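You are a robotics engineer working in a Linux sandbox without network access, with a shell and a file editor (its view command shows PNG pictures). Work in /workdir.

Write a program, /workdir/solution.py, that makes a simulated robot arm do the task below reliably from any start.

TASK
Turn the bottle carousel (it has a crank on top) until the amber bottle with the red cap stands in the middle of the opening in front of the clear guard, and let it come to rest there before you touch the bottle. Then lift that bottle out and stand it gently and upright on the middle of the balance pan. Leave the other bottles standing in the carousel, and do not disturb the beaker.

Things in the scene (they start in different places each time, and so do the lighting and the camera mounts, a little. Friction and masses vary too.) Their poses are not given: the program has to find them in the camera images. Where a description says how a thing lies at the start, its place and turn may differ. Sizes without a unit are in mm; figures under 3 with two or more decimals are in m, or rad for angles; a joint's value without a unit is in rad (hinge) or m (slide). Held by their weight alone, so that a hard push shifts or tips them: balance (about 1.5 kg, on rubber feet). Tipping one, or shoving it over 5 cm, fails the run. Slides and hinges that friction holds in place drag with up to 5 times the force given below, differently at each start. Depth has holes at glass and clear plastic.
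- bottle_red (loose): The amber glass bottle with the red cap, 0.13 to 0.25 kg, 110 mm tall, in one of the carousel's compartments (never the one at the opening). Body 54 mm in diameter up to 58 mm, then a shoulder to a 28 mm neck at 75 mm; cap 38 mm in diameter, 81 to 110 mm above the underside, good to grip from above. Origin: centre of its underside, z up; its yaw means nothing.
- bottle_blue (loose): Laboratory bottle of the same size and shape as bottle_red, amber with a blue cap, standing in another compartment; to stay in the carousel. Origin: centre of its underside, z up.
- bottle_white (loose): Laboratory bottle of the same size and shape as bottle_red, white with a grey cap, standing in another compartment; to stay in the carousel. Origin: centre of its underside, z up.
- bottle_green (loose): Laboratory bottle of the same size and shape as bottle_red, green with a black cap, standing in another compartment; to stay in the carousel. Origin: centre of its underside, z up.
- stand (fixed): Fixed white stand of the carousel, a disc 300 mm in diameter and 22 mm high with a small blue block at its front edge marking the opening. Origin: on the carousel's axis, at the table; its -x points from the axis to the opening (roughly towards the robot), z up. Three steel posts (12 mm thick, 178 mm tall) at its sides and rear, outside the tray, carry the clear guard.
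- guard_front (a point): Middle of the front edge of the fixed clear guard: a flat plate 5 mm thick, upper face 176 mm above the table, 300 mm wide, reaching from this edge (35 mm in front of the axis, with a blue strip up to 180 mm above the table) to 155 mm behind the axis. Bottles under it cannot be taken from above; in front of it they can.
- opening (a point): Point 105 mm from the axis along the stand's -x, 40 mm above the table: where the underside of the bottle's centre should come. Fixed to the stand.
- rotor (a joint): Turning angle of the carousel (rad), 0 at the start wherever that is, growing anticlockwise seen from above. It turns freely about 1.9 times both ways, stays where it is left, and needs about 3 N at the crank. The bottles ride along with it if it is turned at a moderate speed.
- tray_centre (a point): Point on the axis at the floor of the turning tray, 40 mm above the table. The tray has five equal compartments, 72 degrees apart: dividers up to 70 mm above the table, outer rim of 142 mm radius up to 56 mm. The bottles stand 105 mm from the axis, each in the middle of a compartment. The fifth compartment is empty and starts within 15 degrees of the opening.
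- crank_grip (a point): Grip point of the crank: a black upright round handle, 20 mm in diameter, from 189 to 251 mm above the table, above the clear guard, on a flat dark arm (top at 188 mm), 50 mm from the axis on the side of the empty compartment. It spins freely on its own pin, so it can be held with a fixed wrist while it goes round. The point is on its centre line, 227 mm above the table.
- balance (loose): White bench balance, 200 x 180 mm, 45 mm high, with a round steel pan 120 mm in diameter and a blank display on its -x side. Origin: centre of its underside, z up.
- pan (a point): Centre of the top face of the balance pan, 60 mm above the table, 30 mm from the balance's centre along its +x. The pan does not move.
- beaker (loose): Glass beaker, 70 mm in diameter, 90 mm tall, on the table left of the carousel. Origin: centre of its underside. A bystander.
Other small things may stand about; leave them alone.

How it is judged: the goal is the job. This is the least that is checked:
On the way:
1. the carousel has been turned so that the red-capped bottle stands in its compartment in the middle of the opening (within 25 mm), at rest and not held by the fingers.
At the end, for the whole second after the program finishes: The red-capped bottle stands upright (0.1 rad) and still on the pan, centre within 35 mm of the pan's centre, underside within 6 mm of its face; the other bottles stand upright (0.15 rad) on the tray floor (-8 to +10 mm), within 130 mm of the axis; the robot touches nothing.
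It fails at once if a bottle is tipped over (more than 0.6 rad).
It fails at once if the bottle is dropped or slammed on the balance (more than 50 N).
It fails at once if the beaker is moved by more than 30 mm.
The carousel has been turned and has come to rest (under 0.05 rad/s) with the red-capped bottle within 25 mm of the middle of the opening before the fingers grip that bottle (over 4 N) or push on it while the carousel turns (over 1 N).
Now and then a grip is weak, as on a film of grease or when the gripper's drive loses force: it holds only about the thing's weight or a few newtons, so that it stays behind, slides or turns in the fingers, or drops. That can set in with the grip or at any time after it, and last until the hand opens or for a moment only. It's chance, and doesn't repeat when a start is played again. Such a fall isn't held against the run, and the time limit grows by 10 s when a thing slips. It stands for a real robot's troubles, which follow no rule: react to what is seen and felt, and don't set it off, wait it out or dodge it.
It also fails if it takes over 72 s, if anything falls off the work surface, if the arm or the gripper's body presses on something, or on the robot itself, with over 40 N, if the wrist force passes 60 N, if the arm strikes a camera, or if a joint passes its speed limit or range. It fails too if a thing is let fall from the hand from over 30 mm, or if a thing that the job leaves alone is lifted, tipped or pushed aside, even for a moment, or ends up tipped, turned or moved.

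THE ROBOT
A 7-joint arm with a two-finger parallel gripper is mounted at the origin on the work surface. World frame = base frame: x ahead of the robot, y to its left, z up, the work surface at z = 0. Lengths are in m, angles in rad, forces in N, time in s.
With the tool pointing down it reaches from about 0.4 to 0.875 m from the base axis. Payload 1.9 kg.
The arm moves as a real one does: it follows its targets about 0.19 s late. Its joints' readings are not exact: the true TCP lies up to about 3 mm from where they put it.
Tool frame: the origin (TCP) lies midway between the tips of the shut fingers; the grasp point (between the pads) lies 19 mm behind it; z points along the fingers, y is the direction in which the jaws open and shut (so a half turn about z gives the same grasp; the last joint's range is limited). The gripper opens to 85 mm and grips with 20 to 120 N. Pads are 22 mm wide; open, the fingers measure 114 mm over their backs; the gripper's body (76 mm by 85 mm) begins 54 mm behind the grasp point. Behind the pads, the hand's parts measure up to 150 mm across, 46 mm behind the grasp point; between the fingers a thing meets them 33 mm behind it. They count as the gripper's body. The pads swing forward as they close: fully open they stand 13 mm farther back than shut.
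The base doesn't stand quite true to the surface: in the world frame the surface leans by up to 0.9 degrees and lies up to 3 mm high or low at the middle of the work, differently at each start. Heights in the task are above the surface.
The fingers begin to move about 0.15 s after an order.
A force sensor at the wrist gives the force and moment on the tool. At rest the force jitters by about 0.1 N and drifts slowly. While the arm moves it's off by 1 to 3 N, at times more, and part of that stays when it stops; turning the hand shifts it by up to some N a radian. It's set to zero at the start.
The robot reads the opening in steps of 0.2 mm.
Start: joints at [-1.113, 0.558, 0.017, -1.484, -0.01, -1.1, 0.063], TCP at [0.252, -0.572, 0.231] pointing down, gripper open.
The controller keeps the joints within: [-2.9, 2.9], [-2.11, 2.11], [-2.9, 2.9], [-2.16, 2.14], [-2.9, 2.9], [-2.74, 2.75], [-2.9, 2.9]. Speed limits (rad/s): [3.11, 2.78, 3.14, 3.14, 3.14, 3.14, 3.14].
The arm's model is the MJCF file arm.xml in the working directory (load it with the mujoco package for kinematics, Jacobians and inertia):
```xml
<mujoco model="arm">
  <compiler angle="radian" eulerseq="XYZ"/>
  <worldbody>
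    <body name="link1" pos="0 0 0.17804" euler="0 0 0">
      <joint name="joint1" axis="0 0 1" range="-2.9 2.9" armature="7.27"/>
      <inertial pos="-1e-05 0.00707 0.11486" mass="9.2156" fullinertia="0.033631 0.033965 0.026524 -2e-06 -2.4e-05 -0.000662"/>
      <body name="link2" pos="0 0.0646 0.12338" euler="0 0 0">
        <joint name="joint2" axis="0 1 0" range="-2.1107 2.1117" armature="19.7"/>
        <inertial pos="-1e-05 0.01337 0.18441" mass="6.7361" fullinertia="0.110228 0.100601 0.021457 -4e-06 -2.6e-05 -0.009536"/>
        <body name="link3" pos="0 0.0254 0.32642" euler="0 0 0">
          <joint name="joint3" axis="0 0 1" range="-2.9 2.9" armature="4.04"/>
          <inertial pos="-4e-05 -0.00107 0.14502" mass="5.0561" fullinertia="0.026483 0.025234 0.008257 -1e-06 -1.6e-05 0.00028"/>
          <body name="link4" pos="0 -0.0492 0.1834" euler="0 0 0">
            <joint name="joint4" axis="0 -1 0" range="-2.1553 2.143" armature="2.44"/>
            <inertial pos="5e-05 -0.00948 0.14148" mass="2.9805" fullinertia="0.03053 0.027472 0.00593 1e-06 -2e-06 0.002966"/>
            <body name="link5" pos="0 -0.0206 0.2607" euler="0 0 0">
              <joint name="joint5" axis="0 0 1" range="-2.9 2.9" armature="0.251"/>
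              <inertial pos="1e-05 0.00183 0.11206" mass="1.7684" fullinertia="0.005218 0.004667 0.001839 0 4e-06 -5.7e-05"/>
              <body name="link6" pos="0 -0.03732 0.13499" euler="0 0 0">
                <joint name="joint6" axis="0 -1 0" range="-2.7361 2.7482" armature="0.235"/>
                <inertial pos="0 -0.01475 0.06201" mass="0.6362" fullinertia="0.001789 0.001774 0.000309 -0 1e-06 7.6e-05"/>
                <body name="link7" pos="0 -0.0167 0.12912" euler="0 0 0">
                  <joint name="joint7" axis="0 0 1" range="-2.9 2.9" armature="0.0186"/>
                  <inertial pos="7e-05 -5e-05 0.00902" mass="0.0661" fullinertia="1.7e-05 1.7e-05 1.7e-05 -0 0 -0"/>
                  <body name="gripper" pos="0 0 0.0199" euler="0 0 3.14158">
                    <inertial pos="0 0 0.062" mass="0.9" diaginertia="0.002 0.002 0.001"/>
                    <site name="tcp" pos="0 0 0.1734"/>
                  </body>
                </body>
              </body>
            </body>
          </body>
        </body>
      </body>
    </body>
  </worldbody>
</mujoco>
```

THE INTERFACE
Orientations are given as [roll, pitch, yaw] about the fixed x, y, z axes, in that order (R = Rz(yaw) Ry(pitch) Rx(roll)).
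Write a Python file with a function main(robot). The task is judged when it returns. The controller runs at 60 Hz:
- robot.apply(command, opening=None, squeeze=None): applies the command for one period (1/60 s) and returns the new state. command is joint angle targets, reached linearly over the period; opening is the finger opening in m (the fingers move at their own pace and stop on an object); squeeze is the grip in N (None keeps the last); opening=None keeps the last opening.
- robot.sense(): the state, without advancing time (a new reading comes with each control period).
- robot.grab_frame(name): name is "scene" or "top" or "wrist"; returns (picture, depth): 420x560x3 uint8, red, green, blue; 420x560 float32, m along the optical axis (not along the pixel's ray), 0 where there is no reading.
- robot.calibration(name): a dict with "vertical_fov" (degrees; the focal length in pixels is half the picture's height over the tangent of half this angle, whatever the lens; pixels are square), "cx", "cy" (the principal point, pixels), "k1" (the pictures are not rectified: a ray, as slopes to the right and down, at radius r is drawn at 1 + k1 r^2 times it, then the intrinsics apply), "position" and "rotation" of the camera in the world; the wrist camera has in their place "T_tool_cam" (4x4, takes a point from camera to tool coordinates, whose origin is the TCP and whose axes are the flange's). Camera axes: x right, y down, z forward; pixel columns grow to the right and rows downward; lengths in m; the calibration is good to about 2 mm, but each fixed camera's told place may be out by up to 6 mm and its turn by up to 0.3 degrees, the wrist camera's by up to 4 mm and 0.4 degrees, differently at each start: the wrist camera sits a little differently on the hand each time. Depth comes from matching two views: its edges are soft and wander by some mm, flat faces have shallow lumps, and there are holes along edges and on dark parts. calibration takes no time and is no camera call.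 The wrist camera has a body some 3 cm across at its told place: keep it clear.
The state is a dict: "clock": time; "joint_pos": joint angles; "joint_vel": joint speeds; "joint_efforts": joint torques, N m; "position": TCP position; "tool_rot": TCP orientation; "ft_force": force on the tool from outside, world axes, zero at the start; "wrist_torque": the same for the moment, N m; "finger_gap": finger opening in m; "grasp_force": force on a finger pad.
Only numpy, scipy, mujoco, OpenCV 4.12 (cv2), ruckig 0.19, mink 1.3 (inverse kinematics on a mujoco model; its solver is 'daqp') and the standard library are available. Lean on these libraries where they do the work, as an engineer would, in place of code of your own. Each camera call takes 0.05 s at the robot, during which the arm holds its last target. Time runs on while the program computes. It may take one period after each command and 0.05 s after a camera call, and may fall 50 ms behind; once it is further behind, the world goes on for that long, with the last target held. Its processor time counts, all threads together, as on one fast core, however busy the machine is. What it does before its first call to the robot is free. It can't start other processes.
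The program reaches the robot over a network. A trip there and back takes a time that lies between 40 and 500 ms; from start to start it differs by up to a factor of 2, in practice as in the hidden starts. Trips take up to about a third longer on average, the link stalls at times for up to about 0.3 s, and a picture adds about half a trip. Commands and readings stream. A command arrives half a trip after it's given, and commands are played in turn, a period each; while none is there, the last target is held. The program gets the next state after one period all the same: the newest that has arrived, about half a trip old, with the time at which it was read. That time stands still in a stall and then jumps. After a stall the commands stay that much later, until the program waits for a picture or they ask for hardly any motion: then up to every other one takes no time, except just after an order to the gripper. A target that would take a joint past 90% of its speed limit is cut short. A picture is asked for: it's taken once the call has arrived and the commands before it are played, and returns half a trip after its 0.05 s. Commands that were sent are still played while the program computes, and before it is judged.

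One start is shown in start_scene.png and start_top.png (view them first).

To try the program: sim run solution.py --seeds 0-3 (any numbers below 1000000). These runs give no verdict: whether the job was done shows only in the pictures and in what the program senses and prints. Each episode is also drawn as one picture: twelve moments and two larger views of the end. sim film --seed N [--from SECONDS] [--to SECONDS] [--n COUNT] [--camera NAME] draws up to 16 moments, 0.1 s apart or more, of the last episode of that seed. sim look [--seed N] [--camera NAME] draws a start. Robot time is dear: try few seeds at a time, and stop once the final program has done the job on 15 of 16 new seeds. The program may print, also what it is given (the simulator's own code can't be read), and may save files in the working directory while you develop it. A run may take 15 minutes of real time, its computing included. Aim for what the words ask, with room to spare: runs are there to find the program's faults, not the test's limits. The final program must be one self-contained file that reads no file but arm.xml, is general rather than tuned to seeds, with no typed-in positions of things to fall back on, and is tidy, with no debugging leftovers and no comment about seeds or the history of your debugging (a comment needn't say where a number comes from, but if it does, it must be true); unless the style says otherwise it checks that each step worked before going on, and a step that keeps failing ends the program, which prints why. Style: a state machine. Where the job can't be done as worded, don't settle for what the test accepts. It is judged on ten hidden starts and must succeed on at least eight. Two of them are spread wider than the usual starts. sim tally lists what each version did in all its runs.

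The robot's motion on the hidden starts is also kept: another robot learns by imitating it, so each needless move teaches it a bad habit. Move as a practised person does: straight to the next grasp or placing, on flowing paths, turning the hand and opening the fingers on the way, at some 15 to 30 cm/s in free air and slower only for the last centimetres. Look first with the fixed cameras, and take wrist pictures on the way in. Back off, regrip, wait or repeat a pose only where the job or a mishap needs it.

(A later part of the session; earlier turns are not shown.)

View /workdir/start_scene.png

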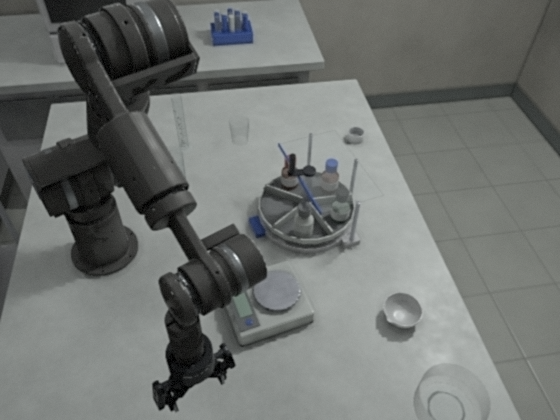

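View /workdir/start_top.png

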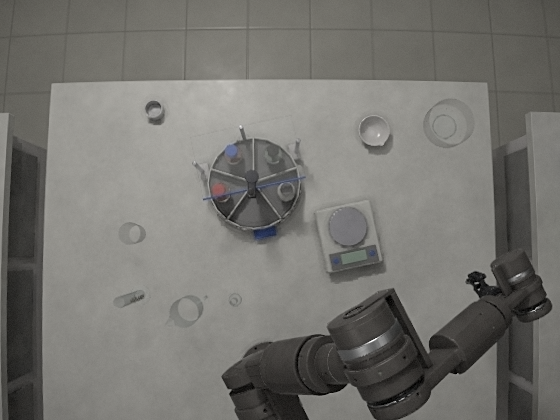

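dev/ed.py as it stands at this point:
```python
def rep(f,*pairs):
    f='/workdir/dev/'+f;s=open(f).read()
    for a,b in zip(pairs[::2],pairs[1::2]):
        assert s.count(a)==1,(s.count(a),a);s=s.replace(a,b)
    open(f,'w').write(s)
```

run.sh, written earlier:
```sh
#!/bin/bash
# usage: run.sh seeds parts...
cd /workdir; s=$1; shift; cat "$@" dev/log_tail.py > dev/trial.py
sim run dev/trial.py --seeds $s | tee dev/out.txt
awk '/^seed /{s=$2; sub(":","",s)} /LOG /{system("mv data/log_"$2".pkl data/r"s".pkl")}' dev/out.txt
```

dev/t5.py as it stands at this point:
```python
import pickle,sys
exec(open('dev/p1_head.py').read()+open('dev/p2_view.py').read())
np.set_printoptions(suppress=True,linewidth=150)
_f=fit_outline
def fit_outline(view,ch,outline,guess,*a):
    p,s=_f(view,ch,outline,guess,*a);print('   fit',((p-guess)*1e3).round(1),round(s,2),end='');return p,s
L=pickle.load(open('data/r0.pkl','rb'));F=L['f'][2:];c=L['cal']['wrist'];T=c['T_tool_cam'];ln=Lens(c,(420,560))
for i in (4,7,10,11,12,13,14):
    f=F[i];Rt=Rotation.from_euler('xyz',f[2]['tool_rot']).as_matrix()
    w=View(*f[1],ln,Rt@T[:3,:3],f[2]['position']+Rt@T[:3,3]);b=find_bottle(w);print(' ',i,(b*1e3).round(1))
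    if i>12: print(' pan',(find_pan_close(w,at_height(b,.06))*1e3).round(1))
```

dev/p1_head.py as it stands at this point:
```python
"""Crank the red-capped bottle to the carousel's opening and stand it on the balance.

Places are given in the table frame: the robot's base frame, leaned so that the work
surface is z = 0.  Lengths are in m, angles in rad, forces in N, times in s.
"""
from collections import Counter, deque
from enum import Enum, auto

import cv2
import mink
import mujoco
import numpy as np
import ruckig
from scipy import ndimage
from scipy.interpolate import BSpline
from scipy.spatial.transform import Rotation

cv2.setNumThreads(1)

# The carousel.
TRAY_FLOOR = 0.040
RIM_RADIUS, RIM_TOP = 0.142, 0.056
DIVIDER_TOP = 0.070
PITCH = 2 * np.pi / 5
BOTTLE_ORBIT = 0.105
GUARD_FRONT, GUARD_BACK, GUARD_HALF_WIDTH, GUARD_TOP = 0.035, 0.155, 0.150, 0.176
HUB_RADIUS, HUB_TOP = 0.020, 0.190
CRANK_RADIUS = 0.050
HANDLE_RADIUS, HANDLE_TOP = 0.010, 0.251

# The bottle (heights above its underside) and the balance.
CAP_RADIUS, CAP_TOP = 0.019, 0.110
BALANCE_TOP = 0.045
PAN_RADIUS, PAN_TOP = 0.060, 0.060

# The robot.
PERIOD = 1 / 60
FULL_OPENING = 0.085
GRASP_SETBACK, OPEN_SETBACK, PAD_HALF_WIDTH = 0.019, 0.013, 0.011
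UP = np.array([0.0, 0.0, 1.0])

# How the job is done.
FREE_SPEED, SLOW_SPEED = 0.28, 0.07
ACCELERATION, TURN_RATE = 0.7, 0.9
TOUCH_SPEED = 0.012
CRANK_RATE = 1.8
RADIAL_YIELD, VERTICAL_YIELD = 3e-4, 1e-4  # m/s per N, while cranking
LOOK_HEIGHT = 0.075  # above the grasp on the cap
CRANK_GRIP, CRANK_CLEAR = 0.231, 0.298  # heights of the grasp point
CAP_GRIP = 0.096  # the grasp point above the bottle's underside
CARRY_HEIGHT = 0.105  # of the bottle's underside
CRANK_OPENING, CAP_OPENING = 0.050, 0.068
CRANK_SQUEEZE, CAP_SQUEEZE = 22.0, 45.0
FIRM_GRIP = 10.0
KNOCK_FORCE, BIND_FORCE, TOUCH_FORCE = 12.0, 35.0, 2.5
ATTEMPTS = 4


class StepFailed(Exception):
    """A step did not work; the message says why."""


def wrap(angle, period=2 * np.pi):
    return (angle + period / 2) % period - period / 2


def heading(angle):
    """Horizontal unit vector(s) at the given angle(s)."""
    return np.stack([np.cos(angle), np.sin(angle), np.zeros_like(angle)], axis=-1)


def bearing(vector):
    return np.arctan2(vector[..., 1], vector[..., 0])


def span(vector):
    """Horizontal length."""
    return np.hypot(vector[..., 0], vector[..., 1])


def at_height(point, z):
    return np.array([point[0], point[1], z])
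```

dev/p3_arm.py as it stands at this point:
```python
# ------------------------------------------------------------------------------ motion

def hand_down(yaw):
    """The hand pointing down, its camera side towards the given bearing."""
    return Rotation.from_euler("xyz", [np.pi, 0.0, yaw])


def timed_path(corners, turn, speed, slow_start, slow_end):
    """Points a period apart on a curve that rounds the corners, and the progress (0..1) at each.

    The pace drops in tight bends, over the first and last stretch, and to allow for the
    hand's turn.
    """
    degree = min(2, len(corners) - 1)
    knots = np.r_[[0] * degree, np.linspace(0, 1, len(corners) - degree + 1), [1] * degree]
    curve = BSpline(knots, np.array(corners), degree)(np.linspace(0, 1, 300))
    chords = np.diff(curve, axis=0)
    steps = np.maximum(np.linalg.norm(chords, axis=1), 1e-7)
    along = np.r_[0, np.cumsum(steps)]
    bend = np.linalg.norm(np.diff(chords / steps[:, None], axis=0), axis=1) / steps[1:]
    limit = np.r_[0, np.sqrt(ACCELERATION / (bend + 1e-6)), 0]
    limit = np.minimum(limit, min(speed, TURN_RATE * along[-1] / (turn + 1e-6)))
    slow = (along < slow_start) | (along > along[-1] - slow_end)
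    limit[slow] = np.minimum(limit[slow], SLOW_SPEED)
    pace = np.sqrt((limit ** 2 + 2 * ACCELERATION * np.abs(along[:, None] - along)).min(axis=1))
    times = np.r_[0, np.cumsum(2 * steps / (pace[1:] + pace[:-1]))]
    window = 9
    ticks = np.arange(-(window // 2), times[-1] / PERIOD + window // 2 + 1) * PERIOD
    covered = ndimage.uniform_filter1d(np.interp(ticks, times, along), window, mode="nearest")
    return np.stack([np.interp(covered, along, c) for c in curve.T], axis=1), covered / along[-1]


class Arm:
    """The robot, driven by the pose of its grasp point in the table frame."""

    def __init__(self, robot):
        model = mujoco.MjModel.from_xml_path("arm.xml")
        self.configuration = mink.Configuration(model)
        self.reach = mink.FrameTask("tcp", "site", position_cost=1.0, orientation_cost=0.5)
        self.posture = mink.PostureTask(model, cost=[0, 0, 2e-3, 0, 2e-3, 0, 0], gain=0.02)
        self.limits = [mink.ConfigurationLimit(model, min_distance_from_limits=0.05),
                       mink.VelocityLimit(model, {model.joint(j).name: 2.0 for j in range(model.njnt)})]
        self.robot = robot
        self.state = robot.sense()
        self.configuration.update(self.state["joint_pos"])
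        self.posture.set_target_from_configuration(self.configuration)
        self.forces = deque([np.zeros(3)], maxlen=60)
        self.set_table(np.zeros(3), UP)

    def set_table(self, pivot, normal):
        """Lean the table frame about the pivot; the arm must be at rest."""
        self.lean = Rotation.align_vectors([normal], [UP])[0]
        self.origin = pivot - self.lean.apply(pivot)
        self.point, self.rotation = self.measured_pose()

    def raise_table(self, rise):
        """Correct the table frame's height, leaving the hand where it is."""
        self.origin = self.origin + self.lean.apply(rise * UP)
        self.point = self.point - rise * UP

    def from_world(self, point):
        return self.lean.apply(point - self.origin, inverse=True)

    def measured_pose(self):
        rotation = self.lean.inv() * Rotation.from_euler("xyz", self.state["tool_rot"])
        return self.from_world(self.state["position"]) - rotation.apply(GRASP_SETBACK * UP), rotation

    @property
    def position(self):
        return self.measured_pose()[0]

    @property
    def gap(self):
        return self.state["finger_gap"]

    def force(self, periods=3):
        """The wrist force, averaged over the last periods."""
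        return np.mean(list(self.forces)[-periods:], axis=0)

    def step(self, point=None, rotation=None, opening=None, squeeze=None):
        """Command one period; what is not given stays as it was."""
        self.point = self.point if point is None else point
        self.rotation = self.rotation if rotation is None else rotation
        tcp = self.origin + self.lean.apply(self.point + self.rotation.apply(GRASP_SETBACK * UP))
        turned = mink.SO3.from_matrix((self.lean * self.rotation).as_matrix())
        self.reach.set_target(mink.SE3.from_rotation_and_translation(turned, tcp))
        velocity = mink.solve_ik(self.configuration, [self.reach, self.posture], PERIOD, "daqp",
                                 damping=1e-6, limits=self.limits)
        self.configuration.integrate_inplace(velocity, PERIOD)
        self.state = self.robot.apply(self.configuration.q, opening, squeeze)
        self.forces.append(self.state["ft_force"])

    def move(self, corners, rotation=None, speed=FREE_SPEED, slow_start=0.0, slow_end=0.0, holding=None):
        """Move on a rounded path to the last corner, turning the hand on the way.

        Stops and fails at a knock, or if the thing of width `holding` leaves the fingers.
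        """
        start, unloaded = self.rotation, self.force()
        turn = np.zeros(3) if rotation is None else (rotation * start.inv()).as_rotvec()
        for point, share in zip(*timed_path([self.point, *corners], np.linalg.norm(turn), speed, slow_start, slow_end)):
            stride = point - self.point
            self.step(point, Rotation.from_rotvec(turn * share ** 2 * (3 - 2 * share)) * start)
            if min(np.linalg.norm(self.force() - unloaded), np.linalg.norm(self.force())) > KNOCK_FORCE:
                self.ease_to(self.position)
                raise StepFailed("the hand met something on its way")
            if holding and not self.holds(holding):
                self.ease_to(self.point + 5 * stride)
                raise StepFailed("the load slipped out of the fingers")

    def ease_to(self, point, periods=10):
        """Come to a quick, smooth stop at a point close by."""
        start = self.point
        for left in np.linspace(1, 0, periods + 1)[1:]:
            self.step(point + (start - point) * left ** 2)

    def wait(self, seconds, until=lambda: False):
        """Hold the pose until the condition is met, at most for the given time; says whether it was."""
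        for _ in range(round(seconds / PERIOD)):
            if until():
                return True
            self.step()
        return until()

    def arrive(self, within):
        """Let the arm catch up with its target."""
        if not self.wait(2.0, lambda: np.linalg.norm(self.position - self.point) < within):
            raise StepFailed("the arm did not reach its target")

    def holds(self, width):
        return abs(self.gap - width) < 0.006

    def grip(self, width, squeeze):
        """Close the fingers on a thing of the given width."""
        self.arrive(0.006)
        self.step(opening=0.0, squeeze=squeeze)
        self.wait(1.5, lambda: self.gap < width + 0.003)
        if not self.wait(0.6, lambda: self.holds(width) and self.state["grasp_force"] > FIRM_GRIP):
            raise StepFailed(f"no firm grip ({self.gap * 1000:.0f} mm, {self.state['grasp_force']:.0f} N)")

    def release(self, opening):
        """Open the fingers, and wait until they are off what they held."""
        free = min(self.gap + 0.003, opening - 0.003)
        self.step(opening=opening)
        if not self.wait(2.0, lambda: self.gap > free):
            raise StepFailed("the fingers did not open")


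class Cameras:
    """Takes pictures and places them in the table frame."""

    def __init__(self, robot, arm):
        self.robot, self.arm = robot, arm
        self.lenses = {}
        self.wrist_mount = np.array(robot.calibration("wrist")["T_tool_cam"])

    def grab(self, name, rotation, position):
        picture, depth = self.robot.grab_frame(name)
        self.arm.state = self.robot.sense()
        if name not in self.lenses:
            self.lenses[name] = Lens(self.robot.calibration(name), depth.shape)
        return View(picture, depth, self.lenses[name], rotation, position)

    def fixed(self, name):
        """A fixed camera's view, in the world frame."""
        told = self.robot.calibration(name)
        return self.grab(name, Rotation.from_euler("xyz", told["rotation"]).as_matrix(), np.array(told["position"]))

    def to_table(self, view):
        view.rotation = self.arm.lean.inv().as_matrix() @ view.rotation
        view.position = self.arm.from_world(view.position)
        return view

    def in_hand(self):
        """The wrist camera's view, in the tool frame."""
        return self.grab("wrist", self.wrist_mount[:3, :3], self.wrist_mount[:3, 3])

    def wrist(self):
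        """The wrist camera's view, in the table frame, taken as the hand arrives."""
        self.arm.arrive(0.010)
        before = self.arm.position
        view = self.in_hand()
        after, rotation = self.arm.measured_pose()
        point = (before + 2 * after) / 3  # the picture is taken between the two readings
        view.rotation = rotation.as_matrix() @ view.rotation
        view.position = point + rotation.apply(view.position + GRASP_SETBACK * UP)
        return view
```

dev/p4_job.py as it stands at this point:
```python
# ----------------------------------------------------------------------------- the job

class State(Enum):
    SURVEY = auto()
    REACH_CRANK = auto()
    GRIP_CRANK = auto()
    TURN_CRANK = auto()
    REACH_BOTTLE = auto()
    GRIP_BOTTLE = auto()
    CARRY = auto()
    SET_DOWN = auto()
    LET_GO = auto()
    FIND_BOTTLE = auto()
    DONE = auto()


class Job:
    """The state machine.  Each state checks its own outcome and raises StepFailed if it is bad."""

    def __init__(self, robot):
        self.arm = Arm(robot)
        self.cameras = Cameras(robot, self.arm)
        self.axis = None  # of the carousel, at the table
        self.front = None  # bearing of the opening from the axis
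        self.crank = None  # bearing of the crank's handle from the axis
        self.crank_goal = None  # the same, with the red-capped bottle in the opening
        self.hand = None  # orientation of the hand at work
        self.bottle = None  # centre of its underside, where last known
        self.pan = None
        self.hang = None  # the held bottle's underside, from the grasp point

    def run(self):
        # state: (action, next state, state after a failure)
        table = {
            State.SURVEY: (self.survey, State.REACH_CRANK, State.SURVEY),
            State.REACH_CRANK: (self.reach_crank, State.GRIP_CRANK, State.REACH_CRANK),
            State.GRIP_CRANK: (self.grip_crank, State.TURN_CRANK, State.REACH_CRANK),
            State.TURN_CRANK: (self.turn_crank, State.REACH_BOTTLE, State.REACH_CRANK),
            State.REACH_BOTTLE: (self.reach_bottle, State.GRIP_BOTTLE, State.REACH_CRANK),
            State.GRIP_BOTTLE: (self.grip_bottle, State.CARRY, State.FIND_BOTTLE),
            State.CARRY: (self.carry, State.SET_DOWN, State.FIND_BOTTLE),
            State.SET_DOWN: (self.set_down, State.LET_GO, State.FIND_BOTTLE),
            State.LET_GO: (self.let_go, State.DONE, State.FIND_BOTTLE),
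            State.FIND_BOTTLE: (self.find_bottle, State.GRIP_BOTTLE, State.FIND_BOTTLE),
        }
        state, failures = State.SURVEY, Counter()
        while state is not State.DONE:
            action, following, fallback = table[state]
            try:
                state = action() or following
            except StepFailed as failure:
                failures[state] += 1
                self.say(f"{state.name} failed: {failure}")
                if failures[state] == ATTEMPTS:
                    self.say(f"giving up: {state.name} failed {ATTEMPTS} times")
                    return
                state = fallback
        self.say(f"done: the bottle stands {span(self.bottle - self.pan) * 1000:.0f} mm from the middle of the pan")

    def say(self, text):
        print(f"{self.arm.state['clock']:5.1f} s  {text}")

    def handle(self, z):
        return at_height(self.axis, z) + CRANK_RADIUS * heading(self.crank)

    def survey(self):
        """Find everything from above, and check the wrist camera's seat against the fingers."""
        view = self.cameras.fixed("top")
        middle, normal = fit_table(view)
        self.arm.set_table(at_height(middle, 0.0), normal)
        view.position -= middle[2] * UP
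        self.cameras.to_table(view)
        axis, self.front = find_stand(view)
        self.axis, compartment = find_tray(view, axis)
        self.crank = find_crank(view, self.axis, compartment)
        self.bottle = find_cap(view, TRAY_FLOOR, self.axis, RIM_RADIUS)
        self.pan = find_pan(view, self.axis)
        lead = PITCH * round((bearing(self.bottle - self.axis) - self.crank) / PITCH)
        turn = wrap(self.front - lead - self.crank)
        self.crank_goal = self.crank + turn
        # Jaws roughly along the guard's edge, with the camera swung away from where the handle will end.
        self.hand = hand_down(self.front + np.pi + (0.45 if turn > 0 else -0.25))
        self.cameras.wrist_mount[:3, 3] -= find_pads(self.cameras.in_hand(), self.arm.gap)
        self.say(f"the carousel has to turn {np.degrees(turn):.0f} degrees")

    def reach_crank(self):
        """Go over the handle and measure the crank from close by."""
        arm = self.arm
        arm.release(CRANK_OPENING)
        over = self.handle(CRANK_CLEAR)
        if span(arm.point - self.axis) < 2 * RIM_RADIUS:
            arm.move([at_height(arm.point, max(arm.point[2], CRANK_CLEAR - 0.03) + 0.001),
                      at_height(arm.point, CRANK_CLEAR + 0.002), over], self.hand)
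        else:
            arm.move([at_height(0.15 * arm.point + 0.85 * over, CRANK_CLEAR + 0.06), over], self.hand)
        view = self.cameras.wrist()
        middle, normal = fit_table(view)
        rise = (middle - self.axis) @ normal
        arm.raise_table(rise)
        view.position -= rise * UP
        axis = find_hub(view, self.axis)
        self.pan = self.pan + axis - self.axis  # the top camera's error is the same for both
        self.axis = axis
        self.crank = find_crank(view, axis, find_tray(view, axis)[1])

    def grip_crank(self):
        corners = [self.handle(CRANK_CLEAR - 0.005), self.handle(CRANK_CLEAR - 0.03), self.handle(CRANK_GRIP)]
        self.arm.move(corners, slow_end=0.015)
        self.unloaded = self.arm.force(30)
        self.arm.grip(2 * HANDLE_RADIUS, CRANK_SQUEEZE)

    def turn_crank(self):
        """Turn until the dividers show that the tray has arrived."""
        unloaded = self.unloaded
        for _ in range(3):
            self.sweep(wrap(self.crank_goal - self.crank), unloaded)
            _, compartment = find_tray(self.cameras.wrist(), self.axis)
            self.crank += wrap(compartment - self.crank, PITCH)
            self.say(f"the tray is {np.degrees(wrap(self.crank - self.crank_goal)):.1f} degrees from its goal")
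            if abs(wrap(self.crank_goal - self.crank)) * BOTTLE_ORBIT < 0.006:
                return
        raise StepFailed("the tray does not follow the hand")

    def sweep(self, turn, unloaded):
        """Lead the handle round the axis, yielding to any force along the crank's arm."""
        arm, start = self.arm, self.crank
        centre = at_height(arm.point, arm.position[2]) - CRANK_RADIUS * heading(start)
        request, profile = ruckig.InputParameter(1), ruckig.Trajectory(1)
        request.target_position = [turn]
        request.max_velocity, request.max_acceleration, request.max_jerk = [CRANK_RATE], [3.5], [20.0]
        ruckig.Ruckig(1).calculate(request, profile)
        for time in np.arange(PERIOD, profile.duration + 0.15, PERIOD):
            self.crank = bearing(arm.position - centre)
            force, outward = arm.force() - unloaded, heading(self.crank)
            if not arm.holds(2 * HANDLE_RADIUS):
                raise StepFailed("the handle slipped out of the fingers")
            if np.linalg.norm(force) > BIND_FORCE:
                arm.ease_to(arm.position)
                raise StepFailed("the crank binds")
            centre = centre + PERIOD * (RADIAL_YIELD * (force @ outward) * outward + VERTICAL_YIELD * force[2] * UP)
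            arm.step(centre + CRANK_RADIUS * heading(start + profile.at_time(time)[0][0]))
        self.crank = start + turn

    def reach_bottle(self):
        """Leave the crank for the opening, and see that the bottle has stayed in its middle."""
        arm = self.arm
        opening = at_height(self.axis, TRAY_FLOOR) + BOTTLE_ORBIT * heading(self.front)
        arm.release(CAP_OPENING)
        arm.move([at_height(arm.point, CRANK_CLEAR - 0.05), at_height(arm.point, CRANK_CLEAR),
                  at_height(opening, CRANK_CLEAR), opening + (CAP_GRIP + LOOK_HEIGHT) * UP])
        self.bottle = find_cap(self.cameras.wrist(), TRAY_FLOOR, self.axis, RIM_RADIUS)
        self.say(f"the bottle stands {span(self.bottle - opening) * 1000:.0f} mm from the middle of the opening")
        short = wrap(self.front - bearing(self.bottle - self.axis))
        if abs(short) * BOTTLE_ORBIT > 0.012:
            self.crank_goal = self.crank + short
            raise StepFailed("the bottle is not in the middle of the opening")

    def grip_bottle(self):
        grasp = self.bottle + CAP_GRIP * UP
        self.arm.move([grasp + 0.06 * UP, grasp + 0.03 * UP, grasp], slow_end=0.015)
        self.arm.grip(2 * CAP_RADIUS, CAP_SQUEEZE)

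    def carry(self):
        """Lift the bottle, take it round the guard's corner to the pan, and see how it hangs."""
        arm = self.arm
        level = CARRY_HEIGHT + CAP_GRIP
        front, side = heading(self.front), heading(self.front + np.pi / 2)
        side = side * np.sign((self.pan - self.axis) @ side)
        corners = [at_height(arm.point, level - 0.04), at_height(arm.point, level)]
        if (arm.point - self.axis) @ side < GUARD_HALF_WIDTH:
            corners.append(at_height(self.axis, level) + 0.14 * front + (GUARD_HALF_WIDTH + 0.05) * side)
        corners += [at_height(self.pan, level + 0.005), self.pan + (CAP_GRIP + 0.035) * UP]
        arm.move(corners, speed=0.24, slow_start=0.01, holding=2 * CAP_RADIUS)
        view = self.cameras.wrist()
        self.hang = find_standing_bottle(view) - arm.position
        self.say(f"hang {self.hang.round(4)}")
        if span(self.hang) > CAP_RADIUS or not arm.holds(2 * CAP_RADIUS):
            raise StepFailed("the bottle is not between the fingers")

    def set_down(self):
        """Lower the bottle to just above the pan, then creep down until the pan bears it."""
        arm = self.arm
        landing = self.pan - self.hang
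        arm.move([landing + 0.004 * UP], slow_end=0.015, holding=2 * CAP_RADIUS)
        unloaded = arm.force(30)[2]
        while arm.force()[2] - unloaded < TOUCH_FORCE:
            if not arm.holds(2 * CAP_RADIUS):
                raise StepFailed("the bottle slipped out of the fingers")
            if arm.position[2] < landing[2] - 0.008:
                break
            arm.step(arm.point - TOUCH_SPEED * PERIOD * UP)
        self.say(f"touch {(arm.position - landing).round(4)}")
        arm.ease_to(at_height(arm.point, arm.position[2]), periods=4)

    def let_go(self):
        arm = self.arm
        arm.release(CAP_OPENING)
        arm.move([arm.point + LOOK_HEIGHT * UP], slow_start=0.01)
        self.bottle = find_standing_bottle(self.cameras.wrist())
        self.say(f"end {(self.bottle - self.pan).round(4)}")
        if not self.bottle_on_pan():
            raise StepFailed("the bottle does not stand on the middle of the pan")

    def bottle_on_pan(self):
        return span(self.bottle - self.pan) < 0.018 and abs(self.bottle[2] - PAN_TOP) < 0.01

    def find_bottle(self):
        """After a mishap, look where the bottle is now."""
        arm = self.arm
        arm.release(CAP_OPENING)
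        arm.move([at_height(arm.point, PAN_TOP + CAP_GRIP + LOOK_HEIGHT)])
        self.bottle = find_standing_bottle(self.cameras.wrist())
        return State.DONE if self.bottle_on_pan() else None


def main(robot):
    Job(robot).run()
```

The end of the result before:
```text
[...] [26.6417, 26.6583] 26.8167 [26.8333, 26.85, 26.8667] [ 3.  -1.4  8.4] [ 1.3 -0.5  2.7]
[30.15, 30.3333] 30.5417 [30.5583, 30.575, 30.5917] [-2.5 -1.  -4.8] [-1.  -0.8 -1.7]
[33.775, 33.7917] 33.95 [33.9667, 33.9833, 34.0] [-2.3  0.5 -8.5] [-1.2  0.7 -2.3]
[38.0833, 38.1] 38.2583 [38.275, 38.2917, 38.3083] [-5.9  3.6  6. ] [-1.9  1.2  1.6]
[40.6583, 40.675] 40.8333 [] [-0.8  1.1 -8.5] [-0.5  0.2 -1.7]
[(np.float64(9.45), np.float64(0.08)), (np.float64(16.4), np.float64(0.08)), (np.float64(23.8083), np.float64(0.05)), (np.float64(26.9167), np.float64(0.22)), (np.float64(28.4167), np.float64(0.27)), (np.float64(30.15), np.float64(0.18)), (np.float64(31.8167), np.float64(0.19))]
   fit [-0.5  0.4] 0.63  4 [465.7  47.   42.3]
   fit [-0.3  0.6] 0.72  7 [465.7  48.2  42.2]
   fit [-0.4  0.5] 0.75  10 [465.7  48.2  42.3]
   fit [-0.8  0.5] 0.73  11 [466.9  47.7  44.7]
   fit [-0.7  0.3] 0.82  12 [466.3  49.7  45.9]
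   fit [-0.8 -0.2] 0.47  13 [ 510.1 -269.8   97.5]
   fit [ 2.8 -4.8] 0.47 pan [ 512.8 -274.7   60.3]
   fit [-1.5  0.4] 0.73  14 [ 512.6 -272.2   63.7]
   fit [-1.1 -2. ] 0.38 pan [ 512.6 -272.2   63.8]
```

```bash
cd /workdir/dev; python3 - <<'E'
from ed import rep
rep('p1_head.py','RADIAL_YIELD, VERTICAL_YIELD = 3e-4, 1e-4  # m/s per N, while cranking',"JAW_SKEW = 0.65  # how far the jaws may face from the handle's way",
 'CRANK_SQUEEZE, CAP_SQUEEZE = 22.0, 45.0','SQUEEZE = 45.0','TOUCH_SPEED = 0.012','TOUCH_SPEED = 0.005','0.7, 0.9','0.7, 1.2','12.0, 35.0, 2.5','14.0, 38.0, 2.5')
s=open('p3_arm.py').read()
a=s.index('    def grip');b=s.index('    def release')
s=s[:a]+'''    def close(self, opening, width):
        """Close the fingers as the hand arrives, and wait until they are down to the width."""
        self.arrive(0.006)
        self.step(opening=opening, squeeze=SQUEEZE)
        if not self.wait(1.5, lambda: self.gap < width + 0.003):
            raise StepFailed(f"the fingers stopped at {self.gap * 1000:.0f} mm")

'''+s[b:]
open('p3_arm.py','w').write(s)
rep('p3_arm.py','start, unloaded = self.rotation, self.force()','start, origin = self.rotation, self.position',
 'if min(np.linalg.norm(self.force() - unloaded), np.linalg.norm(self.force())) > KNOCK_FORCE:','''under_way = np.linalg.norm(self.position - origin) > 0.004
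            if np.linalg.norm(self.force()) > (KNOCK_FORCE if under_way else BIND_FORCE):''')
s=open('p4_job.py').read()
a=s.index('    def grip_crank');b=s.index('    def carry')
s=s[:a]+'''    def grip_crank(self):
        """Close to a sliding fit: clamped to the rigid crank, the stiff arm would overload its wrist."""
        corners = [self.handle(CRANK_CLEAR - 0.01), self.handle(CRANK_CLEAR - 0.03), self.handle(CRANK_GRIP)]
        self.arm.move(corners, hand_down(self.crank_yaw(self.crank)), slow_end=0.015)
        self.arm.close(2 * HANDLE_RADIUS, 2 * HANDLE_RADIUS)

    def turn_crank(self):
        """Turn until the dividers show that the tray has arrived."""
        for _ in range(3):
            self.sweep(wrap(self.crank_goal - self.crank))
            view = self.cameras.wrist()
            expected = self.crank
            self.crank += wrap(find_tray(view, self.axis)[1] - expected, PITCH)
            self.say(f"the tray is {np.degrees(wrap(self.crank - self.crank_goal)):.1f} degrees from its goal")
            if abs(self.crank - expected) * CRANK_RADIUS > HANDLE_RADIUS:
                break
            if abs(wrap(self.crank_goal - self.crank)) * BOTTLE_ORBIT < 0.008:
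                return
        raise StepFailed("the tray does not follow the hand")

    def sweep(self, turn):
        """Lead the handle round the axis, then ease on until the hand has really arrived."""
        arm, start = self.arm, self.crank
        centre = at_height(self.axis, CRANK_GRIP)
        lead = wrap(bearing(arm.point - centre) - start)
        yaw = arm.rotation.as_euler("xyz")[2]
        swing = wrap(self.crank_yaw(start + turn) - yaw)
        request, profile = ruckig.InputParameter(1), ruckig.Trajectory(1)
        request.target_position = [turn]
        request.max_velocity, request.max_acceleration, request.max_jerk = [CRANK_RATE], [3.0], [15.0]
        ruckig.Ruckig(1).calculate(request, profile)
        for time in np.arange(PERIOD, profile.duration + 1.2, PERIOD):
            angle = profile.at_time(time)[0][0]
            if time > profile.duration + 0.25:
                lead += np.sign(turn) * 0.15 * PERIOD
            arm.step(centre + CRANK_RADIUS * heading(start + angle + lead), hand_down(yaw + swing * angle / turn))
            self.crank = bearing(arm.position - centre)
            if np.linalg.norm(arm.force()) > BIND_FORCE:
                raise StepFailed("the crank binds")
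            if not arm.holds(2 * HANDLE_RADIUS):
                raise StepFailed("the fingers gave way")
            if time > profile.duration and np.sign(turn) * wrap(start + turn - self.crank) < 0.035:
                return

    def reach_bottle(self):
        """Leave the crank for the opening, and see that the bottle has stayed in its middle."""
        arm = self.arm
        opening = at_height(self.axis, TRAY_FLOOR) + BOTTLE_ORBIT * heading(self.front)
        arm.release(CAP_OPENING)
        arm.move([at_height(arm.point, CRANK_CLEAR - 0.05), at_height(arm.point, CRANK_CLEAR),
                  at_height(opening, CRANK_CLEAR), opening + (CAP_GRIP + LOOK_HEIGHT) * UP], self.bottle_hand)
        self.bottle = find_bottle(self.cameras.wrist())
        self.say(f"the bottle stands {span(self.bottle - opening) * 1000:.0f} mm from the middle of the opening")
        short = wrap(self.front - bearing(self.bottle - self.axis))
        if abs(short) * BOTTLE_ORBIT > 0.013:
            self.crank_goal = self.crank + short
            raise StepFailed("the bottle is not in the middle of the opening")

    def grip_bottle(self):
        arm, grasp = self.arm, self.bottle + CAP_GRIP * UP
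        arm.move([grasp + 0.06 * UP, grasp + 0.03 * UP, grasp], slow_end=0.015)
        arm.close(0.0, 2 * CAP_RADIUS)
        if not arm.wait(0.6, lambda: arm.holds(2 * CAP_RADIUS) and arm.state["grasp_force"] > FIRM_GRIP):
            raise StepFailed(f"no firm grip ({arm.gap * 1000:.0f} mm, {arm.state['grasp_force']:.0f} N)")

'''+s[b:]
s=s.replace('find_standing_bottle','find_bottle').replace('self.find_bottle','self.seek_bottle').replace('def find_bottle','def seek_bottle').replace('FIND_BOTTLE','SEEK_BOTTLE')
open('p4_job.py','w').write(s)
rep('p4_job.py','        self.hand = None  # orientation of the hand at work','        self.midway = None  # the same, half way through the turn\n        self.bottle_hand = None  # orientation of the hand on the bottle',
'''    def survey(''','''    def crank_yaw(self, crank):
        """The hand's yaw at a bearing of the crank: it turns only as far as the jaws need to push the handle."""
        return crank + np.pi + np.clip(wrap(self.midway - crank), -JAW_SKEW, JAW_SKEW)

    def survey(''',
'        self.bottle = find_cap(view, TRAY_FLOOR, self.axis, RIM_RADIUS)\n','','(bearing(self.bottle - self.axis) - self.crank)','(find_bottle_bearing(view, self.axis) - self.crank)',
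'self.crank_goal = self.crank + turn','self.midway, self.crank_goal = self.crank + turn / 2, self.crank + turn',
'self.hand = hand_down(self.front + np.pi + (0.45 if turn > 0 else -0.25))','self.bottle_hand = hand_down(self.front + np.pi + np.copysign(0.45, turn))',
'over = self.handle(CRANK_CLEAR)','over, hand = self.handle(CRANK_CLEAR), hand_down(self.crank_yaw(self.crank))','0.002), over], self.hand)','0.002), over], hand)','0.06), over], self.hand)','0.06), over], hand)',
'''        self.say(f"hang {self.hang.round(4)}")
''','''        old = self.pan
        self.pan = find_pan_close(view, self.pan)
        self.say(f"hang {self.hang.round(4)} pan {(self.pan - old).round(4)}")
''','landing + 0.004','landing + 0.003')
E
cd ..; dev/run.sh 0-2 dev/p[1234]_*.py; python3 dev/plot.py 1
```

View /workdir/pics/p.png

```text
seed 0: ran (22.5 s, 0.12 s of it while the program computed)
  peaks (forces smoothed over 0.04 s; joint_speed as a share of its limit): {'wrist_N': 20.04, 'joint_speed': 0.59}
  printed:
      0.4 s  the carousel has to turn 138 degrees
      7.9 s  the tray is -3.8 degrees from its goal
     10.4 s  the bottle stands 6 mm from the middle of the opening
     12.7 s  CARRY failed: the load slipped out of the fingers
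     18.3 s  hang [-0.0013  0.0013 -0.0954] pan [-0.0017 -0.0049  0.0007]
     19.7 s  touch [0.0002 0.     0.001 ]
     21.1 s  end [ 0.0008 -0.0007 -0.0003]
     21.1 s  done: the bottle stands 1 mm from the middle of the pan
    LOG 1799215074903257540
seed 1: ran (20.77 s, 0.07 s of it while the program computed)
  peaks (forces smoothed over 0.04 s; joint_speed as a share of its limit): {'wrist_N': 34.64, 'joint_speed': 0.54}
  printed:
      0.4 s  the carousel has to turn -141 degrees
      9.3 s  the tray is 6.0 degrees from its goal
     10.2 s  the tray is 1.5 degrees from its goal
     12.6 s  the bottle stands 2 mm from the middle of the opening
     16.7 s  hang [ 0.0001  0.0014 -0.0987] pan [0.     0.     0.0009]
     18.0 s  touch [0.0009 0.0008 0.0016]
     19.4 s  end [ 0.0002 -0.0004 -0.0008]
     19.4 s  done: the bottle stands 0 mm from the middle of the pan
    LOG 1799215067013510647
seed 2: ran (19.39 s, 0.06 s of it while the program computed)
  peaks (forces smoothed over 0.04 s; joint_speed as a share of its limit): {'wrist_N': 15.74, 'joint_speed': 0.49}
  printed:
      0.4 s  the carousel has to turn -131 degrees
      7.8 s  the tray is 0.1 degrees from its goal
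     10.4 s  the bottle stands 2 mm from the middle of the opening
     15.2 s  hang [-0.0024  0.0014 -0.0972] pan [-0.0023  0.0015  0.0011]
     16.4 s  touch [ 0.0005 -0.0002  0.0017]
     18.1 s  end [ 0.0002 -0.002  -0.0012]
     18.1 s  done: the bottle stands 2 mm from the middle of the pan
    LOG 1799215065594156002
seed 0 drawn, picture: /workdir/pics/film_18_0.png
seed 1 drawn, picture: /workdir/pics/film_18_1.png
seed 2 drawn, picture: /workdir/pics/film_18_2.png
3 run
lag 18
```

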